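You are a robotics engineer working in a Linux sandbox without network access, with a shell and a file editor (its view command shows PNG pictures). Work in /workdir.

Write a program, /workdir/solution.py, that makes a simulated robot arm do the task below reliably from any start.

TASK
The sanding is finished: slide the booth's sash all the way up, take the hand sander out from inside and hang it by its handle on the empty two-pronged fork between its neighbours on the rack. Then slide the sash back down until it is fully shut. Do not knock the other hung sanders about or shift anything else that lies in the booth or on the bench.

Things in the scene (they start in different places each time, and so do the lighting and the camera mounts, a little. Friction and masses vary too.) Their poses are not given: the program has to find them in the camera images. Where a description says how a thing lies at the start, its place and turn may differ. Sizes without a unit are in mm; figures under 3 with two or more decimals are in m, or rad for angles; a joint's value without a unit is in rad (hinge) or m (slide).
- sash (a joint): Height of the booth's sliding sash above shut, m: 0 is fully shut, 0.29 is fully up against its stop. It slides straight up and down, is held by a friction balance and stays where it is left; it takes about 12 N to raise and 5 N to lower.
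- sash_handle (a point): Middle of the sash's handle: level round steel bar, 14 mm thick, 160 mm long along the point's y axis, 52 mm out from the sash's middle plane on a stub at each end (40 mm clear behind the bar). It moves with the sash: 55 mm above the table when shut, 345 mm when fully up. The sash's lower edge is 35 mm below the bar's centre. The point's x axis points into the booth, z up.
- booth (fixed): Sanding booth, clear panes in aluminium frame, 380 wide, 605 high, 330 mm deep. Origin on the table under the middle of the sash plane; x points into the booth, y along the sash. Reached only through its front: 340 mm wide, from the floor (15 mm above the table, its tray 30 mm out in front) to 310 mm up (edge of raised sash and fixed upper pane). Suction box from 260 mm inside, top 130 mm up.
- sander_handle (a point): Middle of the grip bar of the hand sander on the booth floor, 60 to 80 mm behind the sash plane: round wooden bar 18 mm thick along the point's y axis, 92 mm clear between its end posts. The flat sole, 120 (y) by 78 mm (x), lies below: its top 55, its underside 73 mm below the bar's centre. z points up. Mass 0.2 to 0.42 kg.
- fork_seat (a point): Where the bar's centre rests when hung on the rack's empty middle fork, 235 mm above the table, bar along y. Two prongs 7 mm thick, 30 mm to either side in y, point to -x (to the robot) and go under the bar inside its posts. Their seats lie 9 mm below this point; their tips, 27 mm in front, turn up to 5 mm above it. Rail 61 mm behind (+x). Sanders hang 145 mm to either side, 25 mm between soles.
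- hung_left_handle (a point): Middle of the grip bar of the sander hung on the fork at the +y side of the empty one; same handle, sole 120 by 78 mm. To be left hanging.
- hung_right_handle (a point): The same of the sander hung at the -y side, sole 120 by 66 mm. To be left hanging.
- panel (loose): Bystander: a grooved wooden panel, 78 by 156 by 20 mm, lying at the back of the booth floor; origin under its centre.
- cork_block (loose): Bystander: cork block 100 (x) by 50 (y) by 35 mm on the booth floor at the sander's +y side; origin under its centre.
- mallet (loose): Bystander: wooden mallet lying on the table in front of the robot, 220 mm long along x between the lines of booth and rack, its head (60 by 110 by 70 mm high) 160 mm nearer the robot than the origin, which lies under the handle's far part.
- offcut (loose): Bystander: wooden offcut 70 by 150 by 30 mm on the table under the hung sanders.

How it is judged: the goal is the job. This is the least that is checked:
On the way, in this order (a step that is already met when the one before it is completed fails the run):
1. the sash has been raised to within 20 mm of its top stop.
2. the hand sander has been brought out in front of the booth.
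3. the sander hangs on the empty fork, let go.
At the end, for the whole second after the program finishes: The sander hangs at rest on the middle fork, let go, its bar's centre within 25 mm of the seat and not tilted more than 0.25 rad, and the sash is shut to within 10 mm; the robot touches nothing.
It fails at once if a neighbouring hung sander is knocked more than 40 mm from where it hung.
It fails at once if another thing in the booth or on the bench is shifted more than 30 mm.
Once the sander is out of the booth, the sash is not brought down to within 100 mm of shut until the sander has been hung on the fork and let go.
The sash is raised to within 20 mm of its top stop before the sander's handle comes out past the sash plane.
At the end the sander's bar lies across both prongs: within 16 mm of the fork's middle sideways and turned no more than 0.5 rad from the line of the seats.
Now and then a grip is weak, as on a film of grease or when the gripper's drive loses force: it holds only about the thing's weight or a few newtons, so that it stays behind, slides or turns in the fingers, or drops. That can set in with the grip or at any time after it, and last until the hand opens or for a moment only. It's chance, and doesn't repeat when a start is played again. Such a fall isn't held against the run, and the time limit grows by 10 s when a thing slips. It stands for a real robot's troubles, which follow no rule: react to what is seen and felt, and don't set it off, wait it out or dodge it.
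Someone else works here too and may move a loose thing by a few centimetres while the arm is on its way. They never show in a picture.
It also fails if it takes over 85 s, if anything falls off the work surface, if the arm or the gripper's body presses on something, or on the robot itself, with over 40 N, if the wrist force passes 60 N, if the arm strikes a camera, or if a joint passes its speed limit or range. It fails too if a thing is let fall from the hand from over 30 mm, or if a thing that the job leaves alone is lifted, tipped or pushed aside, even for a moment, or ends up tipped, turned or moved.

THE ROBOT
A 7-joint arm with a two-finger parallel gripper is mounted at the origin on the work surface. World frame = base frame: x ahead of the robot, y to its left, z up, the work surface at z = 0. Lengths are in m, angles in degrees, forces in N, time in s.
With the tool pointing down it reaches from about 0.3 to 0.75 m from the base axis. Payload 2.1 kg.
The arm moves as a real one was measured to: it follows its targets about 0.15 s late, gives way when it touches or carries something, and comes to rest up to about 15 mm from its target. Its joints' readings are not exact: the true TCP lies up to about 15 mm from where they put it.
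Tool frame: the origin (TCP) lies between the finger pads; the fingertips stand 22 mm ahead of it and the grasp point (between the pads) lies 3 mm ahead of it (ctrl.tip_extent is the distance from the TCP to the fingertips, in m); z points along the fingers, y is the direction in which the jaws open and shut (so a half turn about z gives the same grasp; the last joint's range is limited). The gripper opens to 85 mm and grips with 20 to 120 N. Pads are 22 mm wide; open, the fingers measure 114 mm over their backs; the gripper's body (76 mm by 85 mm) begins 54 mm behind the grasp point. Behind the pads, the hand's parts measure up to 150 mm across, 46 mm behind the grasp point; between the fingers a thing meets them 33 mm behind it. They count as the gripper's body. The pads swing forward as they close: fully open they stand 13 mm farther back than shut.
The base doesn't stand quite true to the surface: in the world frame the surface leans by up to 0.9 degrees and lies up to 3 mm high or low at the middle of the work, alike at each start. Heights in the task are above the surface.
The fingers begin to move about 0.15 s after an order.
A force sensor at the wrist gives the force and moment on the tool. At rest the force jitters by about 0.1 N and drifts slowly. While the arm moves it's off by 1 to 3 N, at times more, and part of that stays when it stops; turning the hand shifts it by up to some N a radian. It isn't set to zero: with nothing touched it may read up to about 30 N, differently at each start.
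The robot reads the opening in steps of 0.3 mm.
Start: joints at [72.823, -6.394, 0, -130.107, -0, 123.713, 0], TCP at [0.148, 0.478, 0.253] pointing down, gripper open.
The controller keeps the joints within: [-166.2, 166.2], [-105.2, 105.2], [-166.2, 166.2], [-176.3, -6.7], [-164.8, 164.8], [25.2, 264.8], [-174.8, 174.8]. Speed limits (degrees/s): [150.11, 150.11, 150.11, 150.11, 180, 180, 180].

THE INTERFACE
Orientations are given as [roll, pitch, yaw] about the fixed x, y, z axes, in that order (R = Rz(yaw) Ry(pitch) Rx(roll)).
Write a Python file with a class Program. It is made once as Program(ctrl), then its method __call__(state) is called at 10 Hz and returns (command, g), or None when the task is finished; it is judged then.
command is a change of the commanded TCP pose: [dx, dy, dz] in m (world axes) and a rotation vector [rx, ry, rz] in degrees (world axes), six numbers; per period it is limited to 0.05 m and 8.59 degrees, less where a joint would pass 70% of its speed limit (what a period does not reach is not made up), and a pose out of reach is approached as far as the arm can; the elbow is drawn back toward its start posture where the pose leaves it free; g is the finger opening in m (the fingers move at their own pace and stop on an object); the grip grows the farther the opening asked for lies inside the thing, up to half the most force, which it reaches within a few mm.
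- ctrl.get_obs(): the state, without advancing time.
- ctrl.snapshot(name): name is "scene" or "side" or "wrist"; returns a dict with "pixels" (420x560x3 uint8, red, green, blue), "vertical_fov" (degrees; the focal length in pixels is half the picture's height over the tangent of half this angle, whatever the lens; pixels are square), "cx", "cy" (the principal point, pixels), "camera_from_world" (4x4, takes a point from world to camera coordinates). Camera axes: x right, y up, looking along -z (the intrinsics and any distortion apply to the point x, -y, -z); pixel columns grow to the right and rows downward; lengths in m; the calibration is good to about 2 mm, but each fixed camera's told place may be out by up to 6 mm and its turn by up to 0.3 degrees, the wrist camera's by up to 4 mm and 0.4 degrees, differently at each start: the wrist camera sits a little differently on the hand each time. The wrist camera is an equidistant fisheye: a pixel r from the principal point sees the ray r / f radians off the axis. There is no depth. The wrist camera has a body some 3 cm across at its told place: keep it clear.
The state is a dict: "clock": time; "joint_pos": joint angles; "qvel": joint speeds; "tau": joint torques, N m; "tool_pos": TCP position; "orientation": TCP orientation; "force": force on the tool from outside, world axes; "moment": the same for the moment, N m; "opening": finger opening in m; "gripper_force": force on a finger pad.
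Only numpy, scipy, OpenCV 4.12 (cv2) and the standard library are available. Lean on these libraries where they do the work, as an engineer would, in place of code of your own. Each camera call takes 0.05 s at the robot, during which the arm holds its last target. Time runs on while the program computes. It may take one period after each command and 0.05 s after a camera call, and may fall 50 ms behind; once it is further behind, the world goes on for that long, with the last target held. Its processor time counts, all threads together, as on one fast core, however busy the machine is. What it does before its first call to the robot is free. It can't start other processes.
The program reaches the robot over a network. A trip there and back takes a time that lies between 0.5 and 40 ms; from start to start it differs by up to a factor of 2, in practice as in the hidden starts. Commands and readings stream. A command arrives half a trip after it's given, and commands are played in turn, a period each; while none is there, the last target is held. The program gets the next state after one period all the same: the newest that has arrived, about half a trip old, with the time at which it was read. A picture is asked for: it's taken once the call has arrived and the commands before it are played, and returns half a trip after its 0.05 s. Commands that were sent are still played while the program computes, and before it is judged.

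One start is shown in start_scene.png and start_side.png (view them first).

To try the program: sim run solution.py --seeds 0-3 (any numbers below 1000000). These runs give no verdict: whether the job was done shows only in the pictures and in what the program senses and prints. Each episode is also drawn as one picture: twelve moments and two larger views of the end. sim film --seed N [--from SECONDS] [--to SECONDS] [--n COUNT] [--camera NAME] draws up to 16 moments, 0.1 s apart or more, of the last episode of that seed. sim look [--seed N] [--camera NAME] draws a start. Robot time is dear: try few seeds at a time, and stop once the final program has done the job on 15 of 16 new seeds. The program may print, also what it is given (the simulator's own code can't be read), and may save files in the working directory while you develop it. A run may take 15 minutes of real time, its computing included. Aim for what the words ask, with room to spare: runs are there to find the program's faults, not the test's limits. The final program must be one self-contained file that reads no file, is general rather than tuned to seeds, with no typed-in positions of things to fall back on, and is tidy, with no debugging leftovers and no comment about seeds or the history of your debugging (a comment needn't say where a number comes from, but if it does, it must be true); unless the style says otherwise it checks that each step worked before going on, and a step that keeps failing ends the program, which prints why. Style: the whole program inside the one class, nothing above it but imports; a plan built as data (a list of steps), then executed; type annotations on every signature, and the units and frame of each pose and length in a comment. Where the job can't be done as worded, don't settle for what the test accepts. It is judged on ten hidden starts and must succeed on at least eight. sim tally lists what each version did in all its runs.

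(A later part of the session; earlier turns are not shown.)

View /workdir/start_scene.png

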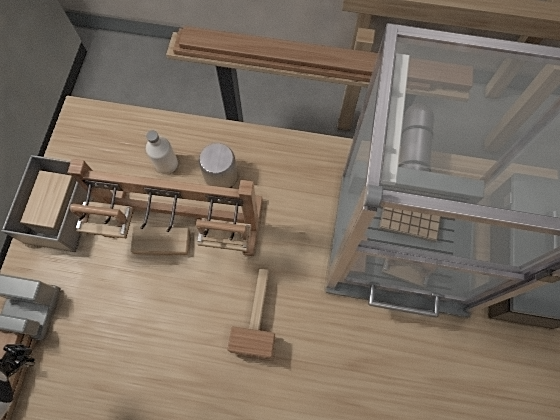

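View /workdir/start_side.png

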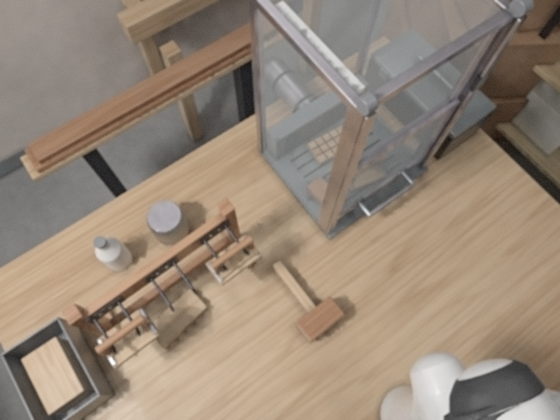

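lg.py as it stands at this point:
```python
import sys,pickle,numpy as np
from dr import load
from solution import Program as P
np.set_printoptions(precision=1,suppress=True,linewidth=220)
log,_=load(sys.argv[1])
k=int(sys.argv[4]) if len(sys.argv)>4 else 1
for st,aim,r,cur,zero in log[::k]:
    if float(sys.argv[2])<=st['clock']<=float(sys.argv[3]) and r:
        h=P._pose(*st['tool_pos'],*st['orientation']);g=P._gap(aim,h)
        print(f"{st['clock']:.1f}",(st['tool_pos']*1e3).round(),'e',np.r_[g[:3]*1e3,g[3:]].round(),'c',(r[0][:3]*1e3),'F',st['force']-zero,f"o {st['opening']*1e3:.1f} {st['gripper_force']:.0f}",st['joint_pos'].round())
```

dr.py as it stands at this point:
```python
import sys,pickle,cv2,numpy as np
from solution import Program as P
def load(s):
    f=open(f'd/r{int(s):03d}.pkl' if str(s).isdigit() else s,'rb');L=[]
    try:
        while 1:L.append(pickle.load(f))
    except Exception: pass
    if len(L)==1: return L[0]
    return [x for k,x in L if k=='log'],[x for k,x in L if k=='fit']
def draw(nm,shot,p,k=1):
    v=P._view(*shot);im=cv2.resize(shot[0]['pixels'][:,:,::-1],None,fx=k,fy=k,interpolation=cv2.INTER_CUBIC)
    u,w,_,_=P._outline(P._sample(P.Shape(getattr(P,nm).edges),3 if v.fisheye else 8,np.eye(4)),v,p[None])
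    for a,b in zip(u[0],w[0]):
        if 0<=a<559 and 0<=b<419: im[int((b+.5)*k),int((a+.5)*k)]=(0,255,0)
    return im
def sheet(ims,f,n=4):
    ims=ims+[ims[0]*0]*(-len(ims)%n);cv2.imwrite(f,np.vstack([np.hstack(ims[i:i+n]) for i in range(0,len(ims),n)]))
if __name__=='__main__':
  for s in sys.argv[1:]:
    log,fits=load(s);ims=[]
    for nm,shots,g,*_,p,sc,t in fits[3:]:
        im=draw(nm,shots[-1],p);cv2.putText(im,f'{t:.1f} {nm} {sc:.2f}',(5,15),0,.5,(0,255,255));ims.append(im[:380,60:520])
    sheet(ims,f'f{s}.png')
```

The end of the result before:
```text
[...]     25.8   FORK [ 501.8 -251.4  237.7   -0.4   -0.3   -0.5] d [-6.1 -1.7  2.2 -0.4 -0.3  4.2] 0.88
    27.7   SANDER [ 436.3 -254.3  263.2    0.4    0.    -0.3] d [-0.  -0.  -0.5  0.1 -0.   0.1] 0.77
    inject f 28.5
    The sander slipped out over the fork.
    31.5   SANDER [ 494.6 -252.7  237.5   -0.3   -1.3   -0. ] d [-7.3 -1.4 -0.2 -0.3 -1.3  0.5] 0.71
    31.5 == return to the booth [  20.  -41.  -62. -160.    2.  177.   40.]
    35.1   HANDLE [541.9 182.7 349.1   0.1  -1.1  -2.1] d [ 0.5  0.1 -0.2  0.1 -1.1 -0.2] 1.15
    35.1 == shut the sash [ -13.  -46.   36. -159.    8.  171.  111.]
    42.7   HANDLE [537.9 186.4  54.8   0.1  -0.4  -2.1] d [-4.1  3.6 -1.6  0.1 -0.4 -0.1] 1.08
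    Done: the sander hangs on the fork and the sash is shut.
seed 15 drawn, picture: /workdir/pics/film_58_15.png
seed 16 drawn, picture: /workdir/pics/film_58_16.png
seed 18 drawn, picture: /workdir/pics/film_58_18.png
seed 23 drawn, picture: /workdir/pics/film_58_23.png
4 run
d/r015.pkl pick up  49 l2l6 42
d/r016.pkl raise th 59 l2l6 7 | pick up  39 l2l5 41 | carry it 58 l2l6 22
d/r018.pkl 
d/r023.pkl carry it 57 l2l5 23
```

```bash
cd /workdir && export OMP_NUM_THREADS=1; python3 lg.py 15 41.5 45; python3 lg.py 18 10 13.6; python3 lg.py 18 43.3 46.4 2
```

```text
41.5 [ 275. -279.  144.] e [-4. -1. -7. -0.  0. -0.] c [-0.8  0.4 -3.7] F [0. 0. 0.] o 60.0 0 [   6.  -44.  -72. -172.   46.  177.  -23.]
41.7 [ 275. -279.  144.] e [ -1.   2. -10.  -1.   0.  -0.] c [ 1.7  1.8 -4.4] F [0.  0.1 0.1] o 60.0 0 [   6.  -44.  -72. -172.   46.  177.  -23.]
41.8 [ 274. -280.  143.] e [  5.   6. -13.  -0.   0.  -0.] c [ 4.4  3.6 -5.4] F [ 0.2 -0.6  0.5] o 60.0 0 [   6.  -44.  -72. -172.   46.  177.  -23.]
41.9 [ 272. -281.  139.] e [ 13.  11. -15.  -0.  -0.   0.] c [ 6.3  4.9 -5.3] F [-0.9 -0.6  0.4] o 60.0 0 [   7.  -45.  -73. -172.   46.  178.  -24.]
42.0 [ 272. -280.  134.] e [ 17.  14. -14.   0.   1.   0.] c [ 6.6  4.8 -4.7] F [-1.2 -0.1 -0.4] o 60.0 0 [   9.  -45.  -75. -172.   46.  180.  -25.]
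42.1 [ 277. -276.  129.] e [ 18.  13. -14.   0.   5.  -0.] c [ 6.   4.2 -4.6] F [-0.1 -0.6  0.1] o 60.0 0 [  12.  -47.  -77. -172.   46.  183.  -25.]
42.2 [ 284. -270.  125.] e [ 16.  11. -14.   0.  10.  -0.] c [ 4.8  3.3 -4.9] F [-0.9 -1.  -0.7] o 60.0 0 [  16.  -48.  -79. -172.   46.  187.  -25.]
42.3 [ 294. -262.  123.] e [ 12.   6. -17.   0.  14.  -1.] c [ 3.6  1.7 -5.9] F [-0.1  0.5  0.2] o 60.0 0 [  20.  -50.  -80. -172.   48.  189.  -25.]
42.4 [ 303. -254.  122.] e [  8.  -1. -21.  -1.  11.  -1.] c [ 3.2 -2.  -7.4] F [-0.9 -0.6 -0.5] o 60.0 0 [  23.  -49.  -80. -172.   50.  191.  -24.]
42.5 [ 312. -252.  122.] e [  6.  -3. -27.  -1.   6.  -0.] c [ 3.  -1.5 -9.2] F [-0.6 -0.2  0.9] o 60.0 0 [  26.  -45.  -77. -170.   54.  191.  -22.]
42.6 [ 315. -253.  117.] e [  8.  -2. -27.  -1.  -1.  -0.] c [ 4.2 -0.2 -7.9] F [-0.1  0.1  1.2] o 60.0 0 [  29.  -40.  -77. -169.   55.  191.  -19.]
42.7 [ 314. -254.  103.] e [ 15.  -1. -18.   1.  -8.  -0.] c [ 6.9  0.2 -4.4] F [ 0.5  0.2 -0.3] o 60.0 0 [  34.  -37.  -79. -168.   55.  192.  -18.]
42.8 [ 309. -262.   91.] e [ 24.   7. -10.   3. -13.  -0.] c [ 8.6  2.9 -1.7] F [ 0.8  0.7 -0.5] o 60.0 0 [  39.  -37.  -84. -167.   53.  196.  -18.]
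42.9 [ 307. -269.   81.] e [ 29.  13.  -3.   4. -14.  -0.] c [8.  4.3 0.2] F [ 1.2  0.2 -0.3] o 60.0 0 [  42.  -40.  -90. -167.   49.  199.  -18.]
43.0 [ 312. -270.   79.] e [0. 0. 0. 0. 0. 0.] c [-14.8  -5.6   2.9] F [-9.7  5.5 21. ] o 60.0 11 [  42.  -46.  -93. -168.   43.  202.  -18.]
43.1 [ 319. -269.   79.] e [-7. -1. -0. -1.  4.  1.] c [-1.2 -0.3  6.2] F [-8.  -2.3 15.5] o 60.0 8 [  41.  -52.  -96. -168.   38.  205.  -19.]
43.2 [ 326. -264.   80.] e [0. 0. 0. 0. 0. 0.] c [0. 0. 0.] F [-1.8 -0.3 -1.1] o 60.0 0 [  40.  -58.  -97. -168.   38.  206.  -20.]
43.3 [ 329. -258.   81.] e [-2.  0.  2.  0. -0.  0.] c [-0.4  0.7  0.3] F [-1.  -0.4 -0.6] o 60.0 0 [  40.  -60.  -97. -168.   40.  206.  -22.]
43.4 [ 331. -258.   86.] e [-8.  0.  2.  0. -0. -0.] c [-5.   0.2  2.3] F [ 0.1 -0.4  1. ] o 55.3 0 [  40.  -59.  -96. -168.   41.  206.  -22.]
43.5 [ 330. -260.   87.] e [-14.   2.   7.   1.  -1.  -0.] c [-7.4  0.9  5.4] F [ 0.1 -0.3 -0. ] o 48.1 0 [  40.  -58.  -95. -168.   42.  206.  -22.]
43.6 [ 327. -261.   86.] e [-16.   4.  13.   1.   2.  -0.] c [-5.8  1.5  6. ] F [-0.  -0.4 -0.8] o 48.1 0 [  40.  -58.  -95. -168.   42.  206.  -22.]
43.7 [ 323. -262.   89.] e [-16.   5.  15.   2.   7.   0.] c [-4.5  1.4  4.7] F [ 0.2  0.2 -0.6] o 48.1 0 [  38.  -57.  -94. -169.   42.  205.  -22.]
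43.8 [ 320. -262.   97.] e [-17.   5.  10.   1.  12.   1.] c [-5.2  1.2  2.7] F [-1.1  1.1 -2. ] o 48.1 0 [  36.  -56.  -91. -169.   45.  203.  -22.]
43.9 [ 319. -263.  113.] e [-20.   6.  -2.   1.  16.   1.] c [-5.9  1.7 -1.8] F [-1.4  0.3 -2. ] o 48.1 0 [  32.  -53.  -86. -169.   49.  199.  -22.]
44.0 [ 325. -263.  136.] e [-27.   7. -24.   0.  18.   0.] c [-7.3  1.7 -9.7] F [-0.9 -0.7 -2.1] o 48.1 0 [  27.  -47.  -77. -169.   53.  192.  -20.]
44.1 [ 332. -265.  161.] e [-35.   8. -48.   1.  18.  -0.] c [ -9.5   2.1 -15.3] F [ 1.8 -0.4  3.3] o 48.1 0 [  20.  -40.  -67. -168.   54.  185.  -15.]
44.2 [ 327. -262.  161.] e [-30.   5. -48.   2.  14.  -1.] c [ -5.8   0.7 -11.2] F [ 1.9 -0.5  5.1] o 48.1 0 [  13.  -33.  -57. -168.   54.  180.  -10.]
44.3 [ 308. -254.  132.] e [-10.  -3. -19.   1.   7.  -1.] c [ 1.4 -2.2  1.4] F [0.8 2.4 0.5] o 48.1 0 [   8.  -25.  -52. -169.   53.  177.   -6.]
44.4 [ 286. -247.   99.] e [12. -9. 14.  0. -1. -1.] c [ 7.  -3.4 10. ] F [-1.   0.3 -2.1] o 48.1 0 [   8.  -17.  -50. -169.   53.  175.   -3.]
44.5 [ 273. -249.   80.] e [24. -8. 32.  0. -5. -1.] c [ 8.  -1.5 10.9] F [-1.7 -0.6 -1. ] o 48.1 0 [   8.  -12.  -49. -168.   53.  175.   -2.]
44.6 [ 276. -256.   78.] e [22. -1. 35.  1. -7. -0.] c [4.3 1.3 7.8] F [ 0.1  0.4 -0.6] o 48.1 0 [   7.   -9.  -47. -167.   52.  175.    0.]
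44.7 [ 284. -262.   85.] e [13.  6. 28.  2. -7. -0.] c [0.9 2.7 4.6] F [ 1.1 -0.7 -0.1] o 48.1 0 [   6.   -9.  -46. -166.   51.  174.    2.]
44.8 [ 290. -266.   92.] e [ 7. 10. 21.  2. -5.  0.] c [0.3 2.8 3. ] F [ 0.7 -0.9 -0.4] o 48.1 0 [   4.  -10.  -45. -166.   50.  174.    2.]
44.9 [ 294. -267.   99.] e [ 4. 10. 14.  1. -4.  1.] c [0.4 2.3 2. ] F [ 0.1 -0.7 -0.1] o 48.1 0 [   4.  -12.  -45. -166.   50.  173.    2.]
10.0 [ 539. -128.  175.] e [  -1.    2. -108.    0.    3.   -1.] c [ 0.  0. 14.] F [ -2.9   1.5 -14.5] o 12.2 58 [ -29.   10.    4. -155.  -29.  214.  -81.]
10.1 [ 539. -129.  189.] e [  -1.    2. -122.    0.    3.   -1.] c [ 0.  0. 14.] F [ -4.6   1.2 -14.2] o 12.2 58 [ -29.    7.    4. -155.  -32.  213.  -79.]
10.2 [ 539. -129.  202.] e [  -1.    2. -135.    0.    4.   -1.] c [ 0.  0. 14.] F [ -0.9  -0.2 -15. ] o 12.2 58 [ -30.    5.    4. -155.  -34.  212.  -76.]
10.3 [ 538. -129.  217.] e [  -1.    2. -150.    0.    4.   -1.] c [ 0.  0. 14.] F [ -1.8  -0.7 -15.6] o 12.2 58 [ -31.    3.    4. -155.  -37.  211.  -73.]
10.4 [ 538. -129.  232.] e [  -1.    2. -165.    1.    5.   -1.] c [ 0.  0. 14.] F [ -2.6  -1.  -14. ] o 14.2 6 [ -31.    1.    4. -155.  -41.  210.  -70.]
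10.5 [ 538. -129.  247.] e [  -0.    2. -180.    1.    6.   -1.] c [ 0.  0. 14.] F [ -2.   -0.8 -14.6] o 14.6 6 [ -31.   -1.    3. -154.  -45.  209.  -66.]
10.6 [ 537. -129.  261.] e [   0.    2. -194.    1.    7.   -1.] c [ 0.  0. 14.] F [ -1.3   0.6 -14.8] o 14.6 6 [ -31.   -3.    2. -154.  -49.  208.  -62.]
10.7 [ 537. -129.  275.] e [   1.    2. -208.    1.    7.   -1.] c [ 0.   0.  12.3] F [ -1.2  -1.2 -14.9] o 14.6 6 [ -31.   -5.    1. -153.  -53.  208.  -58.]
10.8 [ 537. -129.  288.] e [   1.    2. -221.    1.    8.   -1.] c [0.  0.  8.8] F [ -1.   -0.4 -14.4] o 14.6 6 [ -30.   -6.   -1. -152.  -57.  207.  -54.]
10.9 [ 537. -129.  301.] e [   1.    3. -234.    1.    8.   -1.] c [0.  0.  6.1] F [ -1.1  -0.7 -15.2] o 14.6 6 [ -28.   -8.   -3. -151.  -62.  206.  -50.]
11.0 [ 536. -130.  313.] e [   1.    3. -246.    1.    9.   -1.] c [0. 0. 4.] F [ -1.   -0.7 -14.4] o 14.6 6 [ -27.   -9.   -5. -150.  -65.  205.  -47.]
11.1 [ 536. -130.  322.] e [   1.    3. -255.    1.   10.   -1.] c [0. 0. 4.] F [ -1.9  -0.2 -13.5] o 14.6 6 [ -26.  -10.   -6. -149.  -67.  205.  -45.]
11.2 [ 536. -130.  328.] e [   1.    3. -261.    1.   10.   -1.] c [0. 0. 4.] F [ -3.7   0.3 -12.9] o 14.6 6 [ -25.  -11.   -7. -149.  -67.  205.  -45.]
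11.3 [ 536. -130.  331.] e [   1.    3. -264.    1.   11.   -1.] c [-0.  0.  4.] F [ -5.2  -0.  -12.6] o 14.6 6 [ -24.  -11.   -8. -149.  -67.  205.  -45.]
11.4 [ 536. -130.  334.] e [   1.    3. -267.    1.   11.   -1.] c [0. 0. 4.] F [ -2.4  -0.6 -12.7] o 14.6 6 [ -23.  -11.   -9. -149.  -67.  205.  -45.]
11.5 [ 536. -130.  337.] e [   1.    3. -270.    1.   11.   -1.] c [0. 0. 4.] F [ -2.4  -0.8 -13.2] o 14.6 6 [ -22.  -11.  -10. -149.  -68.  205.  -44.]
11.6 [ 536. -130.  341.] e [   2.    3. -274.    1.   11.   -1.] c [0. 0. 4.] F [  3.9  -0.8 -13.6] o 11.9 58 [ -21.  -12.  -12. -149.  -69.  205.  -43.]
11.7 [ 536. -130.  345.] e [   2.    3. -278.    1.   11.   -1.] c [0. 0. 4.] F [ -2.6  -0.5 -12.9] o 11.9 58 [ -20.  -12.  -13. -148.  -71.  204.  -41.]
11.8 [ 536. -130.  347.] e [   2.    3. -280.    1.   11.   -1.] c [0. 0. 4.] F [ -0.4  -1.1 -17.1] o 11.9 60 [ -18.  -13.  -14. -148.  -72.  203.  -39.]
11.9 [ 536. -130.  347.] e [   2.    3. -280.    1.   11.   -1.] c [0. 0. 4.] F [ -0.4  -1.3 -18.9] o 11.9 60 [ -17.  -13.  -15. -147.  -74.  203.  -38.]
12.0 [ 536. -130.  347.] e [   2.    3. -280.    1.   10.   -1.] c [0. 0. 4.] F [  1.   -1.9 -20.9] o 11.9 60 [ -16.  -13.  -17. -147.  -76.  202.  -36.]
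12.1 [ 536. -131.  347.] e [   2.    4. -280.    1.   10.   -1.] c [ 0.4 -0.4 -9.5] F [  2.5  -2.3 -23.9] o 11.9 59 [ -14.  -13.  -18. -146.  -79.  201.  -33.]
12.2 [ 536. -131.  347.] e [   2.    4. -280.    1.   10.   -0.] c [  0.5  -0.3 -11.1] F [  3.5  -2.1 -27.8] o 11.9 59 [ -13.  -13.  -19. -144.  -83.  201.  -29.]
12.3 [ 536. -131.  347.] e [   2.    4. -280.    1.   10.   -0.] c [-1.9  0.2 -7. ] F [-12.7   1.5 -17.4] o 11.9 61 [ -13.  -13.  -20. -144.  -83.  200.  -29.]
12.4 [ 536. -131.  347.] e [   2.    4. -279.    1.   10.   -0.] c [-2.   0.3 -4.4] F [-13.4   1.8 -10.9] o 11.9 62 [ -12.  -13.  -20. -146.  -78.  201.  -34.]
12.5 [ 536. -130.  347.] e [   2.    3. -279.    1.   11.   -0.] c [-1.3  0.1 -3.1] F [-8.7  0.8 -7.8] o 11.9 61 [ -13.  -13.  -19. -148.  -71.  201.  -41.]
12.6 [ 536. -130.  347.] e [   2.    3. -279.    1.   11.   -0.] c [-0.9  0.1 -2.4] F [-6.1  0.7 -5.9] o 11.9 61 [ -13.  -14.  -18. -150.  -66.  202.  -45.]
12.7 [ 536. -130.  347.] e [   1.    3. -279.    1.   12.   -0.] c [-0.7  0.1 -1.7] F [-5.   0.8 -4.3] o 11.9 61 [ -13.  -14.  -18. -150.  -64.  202.  -48.]
12.8 [ 536. -130.  347.] e [0. 0. 0. 0. 0. 0.] c [0. 0. 0.] F [-2.9  1.  -3.7] o 11.9 61 [ -13.  -14.  -18. -151.  -62.  203.  -50.]
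12.9 [ 536. -130.  347.] e [-0. -0.  0.  0.  0. -0.] c [0. 0. 0.] F [-1.5  1.5 -3.2] o 11.9 61 [ -13.  -14.  -18. -151.  -60.  203.  -51.]
13.0 [ 536. -130.  347.] e [-0.  0. -0.  0.  0.  0.] c [0. 0. 0.] F [-0.1  0.4 -1.3] o 16.6 0 [ -13.  -14.  -18. -152.  -59.  203.  -52.]
13.1 [ 537. -131.  351.] e [-1.  1. -4. -0.  1.  0.] c [0. 0. 0.] F [-0.4  0.1 -0.5] o 31.5 0 [ -13.  -14.  -18. -152.  -58.  204.  -52.]
13.2 [ 538. -131.  353.] e [-4.  0.  2.  0.  0. -0.] c [-3.8  0.3  2.3] F [ 0.2  0.1 -0.4] o 46.4 0 [ -13.  -14.  -18. -152.  -58.  204.  -53.]
13.3 [ 539. -131.  354.] e [-12.   1.   6.  -0.   0.  -0.] c [-8.1  0.4  4.4] F [ 0.1  0.4 -0.5] o 48.1 0 [ -12.  -14.  -18. -152.  -58.  204.  -53.]
13.4 [ 538. -131.  354.] e [-23.   1.  12.  -0.   0.  -0.] c [-12.5   0.7   7. ] F [ 0.6  0.5 -1. ] o 48.1 0 [ -11.  -14.  -19. -152.  -58.  204.  -53.]
13.5 [ 536. -131.  357.] e [-32.   2.  16.  -0.   1.  -0.] c [-12.8   0.8   6.7] F [ 1.5  0.1 -0.9] o 48.1 0 [ -10.  -15.  -21. -152.  -58.  204.  -53.]
43.4 [ 540. -134.  188.] e [ -1.   0. 160.   1.  -4.  -1.] c [  0.   0. -14.] F [-1.3 -1.5  7.2] o 12.2 59 [  17.   17.  -45. -154.  -37.  228.  -68.]
43.6 [ 539. -134.  158.] e [ -0.  -0. 189.  -0.  -5.  -0.] c [  0.   0. -14.] F [ 0.1 -0.5  5.3] o 14.2 3 [  12.   21.  -39. -153.  -35.  230.  -69.]
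43.8 [ 541. -134.  129.] e [ -2.  -0. 218.  -0.  -7.  -0.] c [  0.   0. -14.] F [ 0.5 -1.3  6. ] o 14.6 3 [   7.   25.  -33. -151.  -32.  231.  -70.]
44.0 [ 541. -134.  101.] e [ -2.  -1. 246.  -0.  -8.  -0.] c [ 0.   0.  -7.5] F [ 0.5 -1.   6.1] o 14.6 3 [   2.   29.  -27. -149.  -30.  231.  -73.]
44.2 [ 541. -134.   76.] e [ -2.  -1. 271.  -0. -10.  -0.] c [ 0.  0. -4.] F [-0.2  0.4  4.9] o 14.6 2 [  -2.   33.  -23. -148.  -28.  232.  -75.]
44.4 [ 543. -133.   65.] e [ -4.  -1. 282.  -1. -10.  -1.] c [ 0.  0. -4.] F [ 0.4 -0.5  4.1] o 14.6 2 [  -5.   34.  -19. -147.  -27.  232.  -77.]
44.6 [ 544. -133.   60.] e [ -5.  -1. 287.  -1. -10.  -1.] c [ 0.  0. -4.] F [ 0.5 -0.9  4. ] o 14.6 2 [  -8.   35.  -16. -147.  -26.  232.  -79.]
44.8 [ 544. -133.   53.] e [ -5.  -1. 294.  -1. -10.  -1.] c [ 0.  0. -4.] F [ 1.7 -0.9  4.7] o 12.5 58 [ -11.   35.  -12. -146.  -25.  232.  -81.]
45.0 [ 544. -133.   51.] e [ -5.  -1. 296.  -1. -10.  -1.] c [-0.9  0.  -4. ] F [-11.    2.1  20.4] o 12.5 60 [ -14.   36.  -10. -146.  -24.  232.  -83.]
45.2 [ 544. -133.   51.] e [ -5.  -1. 296.  -1. -10.  -1.] c [-1.4  0.3  8.7] F [-9.6  1.8 21.8] o 12.5 60 [ -16.   36.   -7. -146.  -23.  232.  -85.]
45.4 [ 544. -133.   51.] e [ -5.  -1. 296.  -1.  -9.  -1.] c [-0.4  0.   3.4] F [-2.6  0.3  8.4] o 12.5 59 [ -18.   36.   -5. -147.  -22.  232.  -87.]
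45.6 [ 544. -134.   52.] e [-0.  0. -0. -0. -0. -0.] c [0. 0. 0.] F [ 0.5 -0.   1. ] o 12.5 58 [ -20.   35.   -4. -147.  -22.  231.  -88.]
45.8 [ 543. -133.   51.] e [ 1. -0.  1. -0. -1.  0.] c [0. 0. 0.] F [ 0.  -0.  -0.1] o 31.9 0 [ -21.   35.   -2. -147.  -22.  230.  -89.]
46.0 [ 542. -133.   50.] e [-10.   0.   9.  -0.  -0.   0.] c [-6.7  0.2  6.2] F [-0.3 -0.2 -0.1] o 48.1 0 [ -22.   35.   -1. -147.  -21.  230.  -90.]
46.2 [ 538. -133.   53.] e [-26.   1.  24.  -0.   0.   0.] c [-10.4   0.5   9.7] F [ 0.3 -0.2 -1. ] o 48.1 0 [ -24.   34.    0. -148.  -21.  230.  -91.]
46.4 [ 523. -136.   68.] e [-18.   4.  16.   0.   0.   1.] c [-1.2  1.1  0.9] F [-0.4 -1.  -0.6] o 48.1 0 [ -26.   31.    1. -152.  -21.  230.  -92.]
```

```bash
cd /workdir && export OMP_NUM_THREADS=1; cat > path.py <<'E'
import sys
from dr import *
np.set_printoptions(precision=0,suppress=True,linewidth=200)
log,F=load(sys.argv[1]);B=F[5][-3]@P._pose(.052,0,-F[5][-3][2,3]);p=P(None);p.side=np.sign(B[1,3]);Bi=np.linalg.inv(B)
for st,aim,r,cur,z in log:
    if float(sys.argv[2])<=st['clock']<=float(sys.argv[3]):
        h=P._pose(*st['tool_pos'],*st['orientation']);print(f"{st['clock']:.1f}",(Bi@h)[:3,3]*1e3,round(p._pitch_of(h)),'aim',(Bi@aim)[:3,3]*1e3,round(p._pitch_of(aim)),st['joint_pos'].round())
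E
python3 path.py 13 13.6 23.4;
```

```text
13.7 [-128.   30.  415.] 41 aim [-125.   28.  393.] 45 [   0.  -68.  -27. -168.  -19.  150.  -98.]
13.8 [-129.   30.  412.] 41 aim [-125.   25.  370.] 48 [   0.  -67.  -27. -168.  -19.  150.  -98.]
13.9 [-129.   31.  403.] 43 aim [-126.   21.  346.] 53 [   0.  -67.  -27. -168.  -19.  150.  -98.]
14.0 [-130.   31.  386.] 45 aim [-126.   18.  321.] 55 [   0.  -65.  -28. -168.  -19.  149.  -98.]
14.1 [-131.   30.  363.] 49 aim [-127.   14.  296.] 58 [   0.  -63.  -28. -169.  -19.  148.  -98.]
14.2 [-131.   27.  338.] 52 aim [-127.   10.  272.] 62 [   0.  -59.  -29. -169.  -19.  148.  -98.]
14.3 [-132.   24.  311.] 56 aim [-114.   14.  251.] 62 [   0.  -55.  -30. -169.  -19.  148.  -98.]
14.4 [-134.   20.  286.] 60 aim [-101.   19.  230.] 62 [   0.  -51.  -31. -168.  -20.  148.  -99.]
14.5 [-130.   15.  268.] 62 aim [-87.  23. 210.] 61 [   0.  -47.  -31. -168.  -20.  151.  -99.]
14.6 [-118.   15.  251.] 62 aim [-74.  27. 190.] 59 [   1.  -42.  -32. -168.  -20.  156.  -99.]
14.7 [-103.   20.  233.] 61 aim [-65.  30. 176.] 58 [   4.  -36.  -33. -168.  -20.  163.  -99.]
14.8 [-88.  27. 211.] 60 aim [-62.  31. 171.] 57 [   8.  -29.  -36. -168.  -19.  170.  -99.]
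14.9 [-76.  32. 189.] 59 aim [-62.  31. 171.] 57 [  13.  -23.  -40. -168.  -17.  178. -100.]
15.0 [-67.  30. 172.] 59 aim [-62.  31. 171.] 57 [  19.  -18.  -45. -167.  -15.  183. -101.]
15.1 [-61.  25. 166.] 59 aim [-62.  31. 171.] 57 [  22.  -15.  -47. -166.  -14.  185. -101.]
15.2 [-57.  22. 167.] 58 aim [-59.  31. 169.] 56 [  22.  -14.  -47. -165.  -14.  186. -101.]
15.9 [-55.  20. 169.] 58 aim [-52.  31. 165.] 53 [  22.  -14.  -47. -165.  -14.  186. -102.]
16.0 [-54.  20. 170.] 57 aim [-43.  32. 158.] 48 [  24.  -14.  -49. -165.  -14.  187. -102.]
16.1 [-51.  22. 171.] 55 aim [-32.  32. 151.] 43 [  29.  -14.  -55. -166.  -14.  190. -103.]
16.2 [-49.  26. 168.] 53 aim [-21.  33. 144.] 38 [  38.  -14.  -65. -167.  -14.  195. -103.]
16.3 [-47.  30. 164.] 50 aim [-12.  33. 138.] 34 [  48.  -14.  -75. -168.  -14.  200. -104.]
16.4 [-42.  32. 163.] 48 aim [ -7.  34. 134.] 31 [  59.  -14.  -85. -168.  -14.  204. -104.]
16.5 [-35.  33. 164.] 45 aim [ -6.  34. 134.] 31 [  69.  -14.  -95. -167.  -14.  209. -105.]
16.6 [-27.  31. 169.] 42 aim [ -6.  34. 134.] 31 [  80.  -15. -105. -167.  -12.  215. -108.]
16.7 [-20.  32. 169.] 39 aim [ -6.  34. 134.] 31 [  88.  -18. -112. -167.   -9.  221. -112.]
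16.8 [-18.  34. 162.] 37 aim [ -6.  34. 134.] 31 [  94.  -22. -117. -166.   -7.  224. -116.]
16.9 [-18.  35. 152.] 36 aim [ -6.  34. 134.] 31 [  97.  -26. -121. -166.   -6.  228. -119.]
17.0 [-16.  36. 142.] 35 aim [ -6.  34. 134.] 31 [  99.  -31. -123. -165.   -6.  230. -123.]
17.1 [-13.  36. 136.] 34 aim [ -6.  34. 134.] 31 [  99.  -36. -124. -164.   -6.  233. -126.]
17.2 [ -9.  36. 132.] 33 aim [ -6.  34. 134.] 31 [ 100.  -40. -124. -163.   -6.  235. -129.]
17.3 [ -7.  35. 129.] 32 aim [ -6.  34. 134.] 31 [ 100.  -42. -124. -162.   -5.  236. -131.]
17.4 [ -5.  35. 128.] 31 aim [ -6.  34. 134.] 31 [ 100.  -44. -124. -162.   -5.  237. -133.]
17.5 [ -3.  37. 128.] 31 aim [ -6.  34. 134.] 31 [  99.  -45. -123. -162.   -4.  238. -134.]
17.6 [ -2.  37. 128.] 31 aim [ -6.  34. 134.] 31 [  99.  -46. -123. -162.   -3.  238. -135.]
17.7 [ -2.  36. 129.] 31 aim [ -6.  34. 134.] 31 [  98.  -47. -122. -162.   -2.  238. -137.]
17.8 [ -2.  35. 129.] 31 aim [ -5.  32. 133.] 31 [  98.  -47. -121. -162.   -2.  238. -138.]
18.0 [ -2.  36. 129.] 31 aim [ -1.  30. 131.] 31 [  96.  -49. -120. -162.   -1.  238. -140.]
18.1 [ -3.  35. 128.] 31 aim [  4.  26. 128.] 31 [  96.  -49. -120. -162.   -1.  238. -140.]
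18.2 [ -2.  33. 129.] 31 aim [ 10.  22. 124.] 31 [  96.  -49. -119. -161.   -0.  238. -141.]
18.3 [  1.  29. 130.] 31 aim [ 16.  18. 121.] 31 [  96.  -50. -119. -161.    0.  238. -142.]
18.4 [  5.  23. 130.] 30 aim [ 22.  13. 118.] 31 [  96.  -51. -119. -160.    1.  238. -143.]
18.5 [ 11.  18. 128.] 30 aim [ 28.   9. 114.] 31 [  96.  -52. -119. -159.    1.  238. -144.]
18.6 [ 17.  14. 125.] 30 aim [ 35.   9. 110.] 31 [  96.  -53. -119. -157.    1.  237. -145.]
18.7 [ 23.  11. 121.] 30 aim [ 41.   9. 106.] 31 [  96.  -55. -119. -156.    2.  236. -146.]
18.8 [ 29.   9. 116.] 31 aim [ 48.   8. 102.] 31 [  96.  -56. -119. -155.    2.  235. -147.]
18.9 [ 35.   7. 112.] 31 aim [55.  8. 98.] 31 [  96.  -58. -119. -153.    2.  234. -149.]
19.0 [ 41.   8. 108.] 31 aim [60.  8. 95.] 31 [  96.  -59. -119. -152.    2.  234. -150.]
19.1 [ 48.   9. 104.] 31 aim [62.  8. 94.] 31 [  97.  -60. -119. -151.    3.  234. -151.]
19.2 [55. 10. 99.] 31 aim [62.  8. 94.] 31 [  98.  -62. -119. -149.    3.  234. -152.]
19.3 [60. 10. 96.] 31 aim [62.  8. 94.] 31 [  99.  -63. -120. -148.    4.  234. -153.]
19.4 [63. 10. 93.] 31 aim [62.  8. 94.] 31 [  99.  -63. -120. -147.    4.  234. -153.]
19.5 [63.  9. 91.] 31 aim [62.  8. 94.] 31 [  99.  -64. -120. -147.    4.  234. -154.]
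19.6 [63.  9. 91.] 31 aim [62.  8. 94.] 31 [  99.  -64. -120. -147.    4.  234. -154.]
19.7 [62.  9. 90.] 31 aim [62.  8. 94.] 31 [  99.  -64. -120. -147.    5.  234. -154.]
19.8 [62.  8. 90.] 31 aim [62.  8. 94.] 31 [  99.  -64. -120. -147.    5.  234. -155.]
19.9 [64.  8. 92.] 31 aim [62.  8. 94.] 31 [  99.  -64. -119. -147.    5.  234. -155.]
20.0 [64.  8. 92.] 31 aim [62.  8. 96.] 31 [  99.  -64. -119. -147.    5.  234. -155.]
20.1 [64.  8. 92.] 31 aim [62.  8. 99.] 31 [  99.  -64. -119. -147.    5.  234. -155.]
20.2 [64.  8. 92.] 31 aim [ 62.   8. 105.] 31 [  99.  -64. -119. -147.    5.  234. -155.]
20.3 [64.  8. 92.] 31 aim [ 62.   8. 110.] 31 [  99.  -64. -119. -147.    6.  234. -156.]
20.4 [63.  7. 93.] 31 aim [ 62.   8. 114.] 31 [  99.  -64. -118. -147.    7.  234. -156.]
20.5 [64.  6. 98.] 31 aim [ 62.   8. 116.] 31 [  98.  -64. -117. -147.    7.  234. -156.]
20.6 [ 65.   6. 105.] 31 aim [ 62.   8. 116.] 31 [  98.  -64. -116. -147.    8.  234. -156.]
20.7 [ 65.   6. 111.] 30 aim [ 62.   8. 116.] 31 [  97.  -64. -115. -148.    8.  234. -157.]
20.8 [ 64.   7. 113.] 30 aim [ 57.   8. 116.] 31 [  96.  -64. -115. -148.    9.  234. -157.]
21.3 [ 61.   8. 113.] 31 aim [ 46.   8. 117.] 31 [  96.  -63. -115. -149.    9.  233. -157.]
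21.4 [ 60.   8. 113.] 31 aim [ 30.   8. 117.] 32 [  96.  -63. -115. -149.    9.  233. -157.]
21.5 [ 55.   8. 113.] 31 aim [ 12.   8. 118.] 32 [  95.  -63. -114. -150.    9.  233. -157.]
21.6 [ 43.   6. 114.] 32 aim [ -6.   8. 119.] 33 [  93.  -62. -114. -152.    9.  233. -157.]
21.7 [ 26.   4. 115.] 32 aim [-24.   8. 123.] 33 [  90.  -61. -113. -155.    9.  233. -157.]
21.8 [  6.   3. 116.] 33 aim [-39.   8. 132.] 33 [  87.  -60. -112. -158.    8.  232. -157.]
21.9 [-13.   3. 119.] 33 aim [-47.   8. 138.] 35 [  83.  -59. -111. -161.    7.  231. -158.]
22.0 [-29.   4. 126.] 33 aim [-51.   8. 141.] 38 [  79.  -58. -110. -164.    6.  230. -158.]
22.1 [-39.   8. 137.] 33 aim [-55.   8. 144.] 42 [  75.  -57. -107. -167.    6.  228. -158.]
22.2 [-43.  11. 147.] 34 aim [-59.   8. 146.] 45 [  71.  -54. -103. -168.    9.  225. -158.]
22.3 [-44.  13. 153.] 36 aim [-63.   8. 149.] 49 [  69.  -51.  -98. -168.   13.  220. -157.]
22.4 [-46.  15. 158.] 39 aim [-67.   8. 152.] 52 [  66.  -46.  -93. -168.   18.  215. -156.]
22.5 [-50.  16. 162.] 43 aim [-73.   8. 155.] 56 [  62.  -40.  -86. -168.   23.  209. -154.]
22.6 [-55.  15. 167.] 46 aim [-84.   8. 163.] 59 [  56.  -34.  -78. -168.   28.  202. -152.]
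22.7 [-62.  12. 171.] 50 aim [-95.   7. 170.] 63 [  48.  -28.  -68. -167.   32.  196. -150.]
22.8 [-70.   9. 169.] 54 aim [-96.  24. 177.] 65 [  39.  -23.  -57. -167.   34.  191. -149.]
22.9 [-77.   8. 166.] 56 aim [-96.  41. 183.] 66 [  29.  -19.  -46. -167.   35.  188. -147.]
23.0 [-82.  11. 163.] 59 aim [-96.  57. 190.] 67 [  19.  -17.  -36. -167.   35.  184. -145.]
23.1 [-83.  21. 165.] 60 aim [-97.  74. 197.] 67 [  10.  -17.  -25. -167.   35.  181. -142.]
23.2 [-81.  37. 169.] 62 aim [-97.  91. 203.] 68 [   2.  -17.  -15. -167.   32.  178. -136.]
23.3 [-79.  56. 175.] 63 aim [-97. 108. 210.] 68 [  -5.  -18.   -5. -167.   29.  174. -129.]
23.4 [-80.  76. 184.] 65 aim [-98. 124. 217.] 67 [ -10.  -21.    1. -167.   26.  169. -123.]
```

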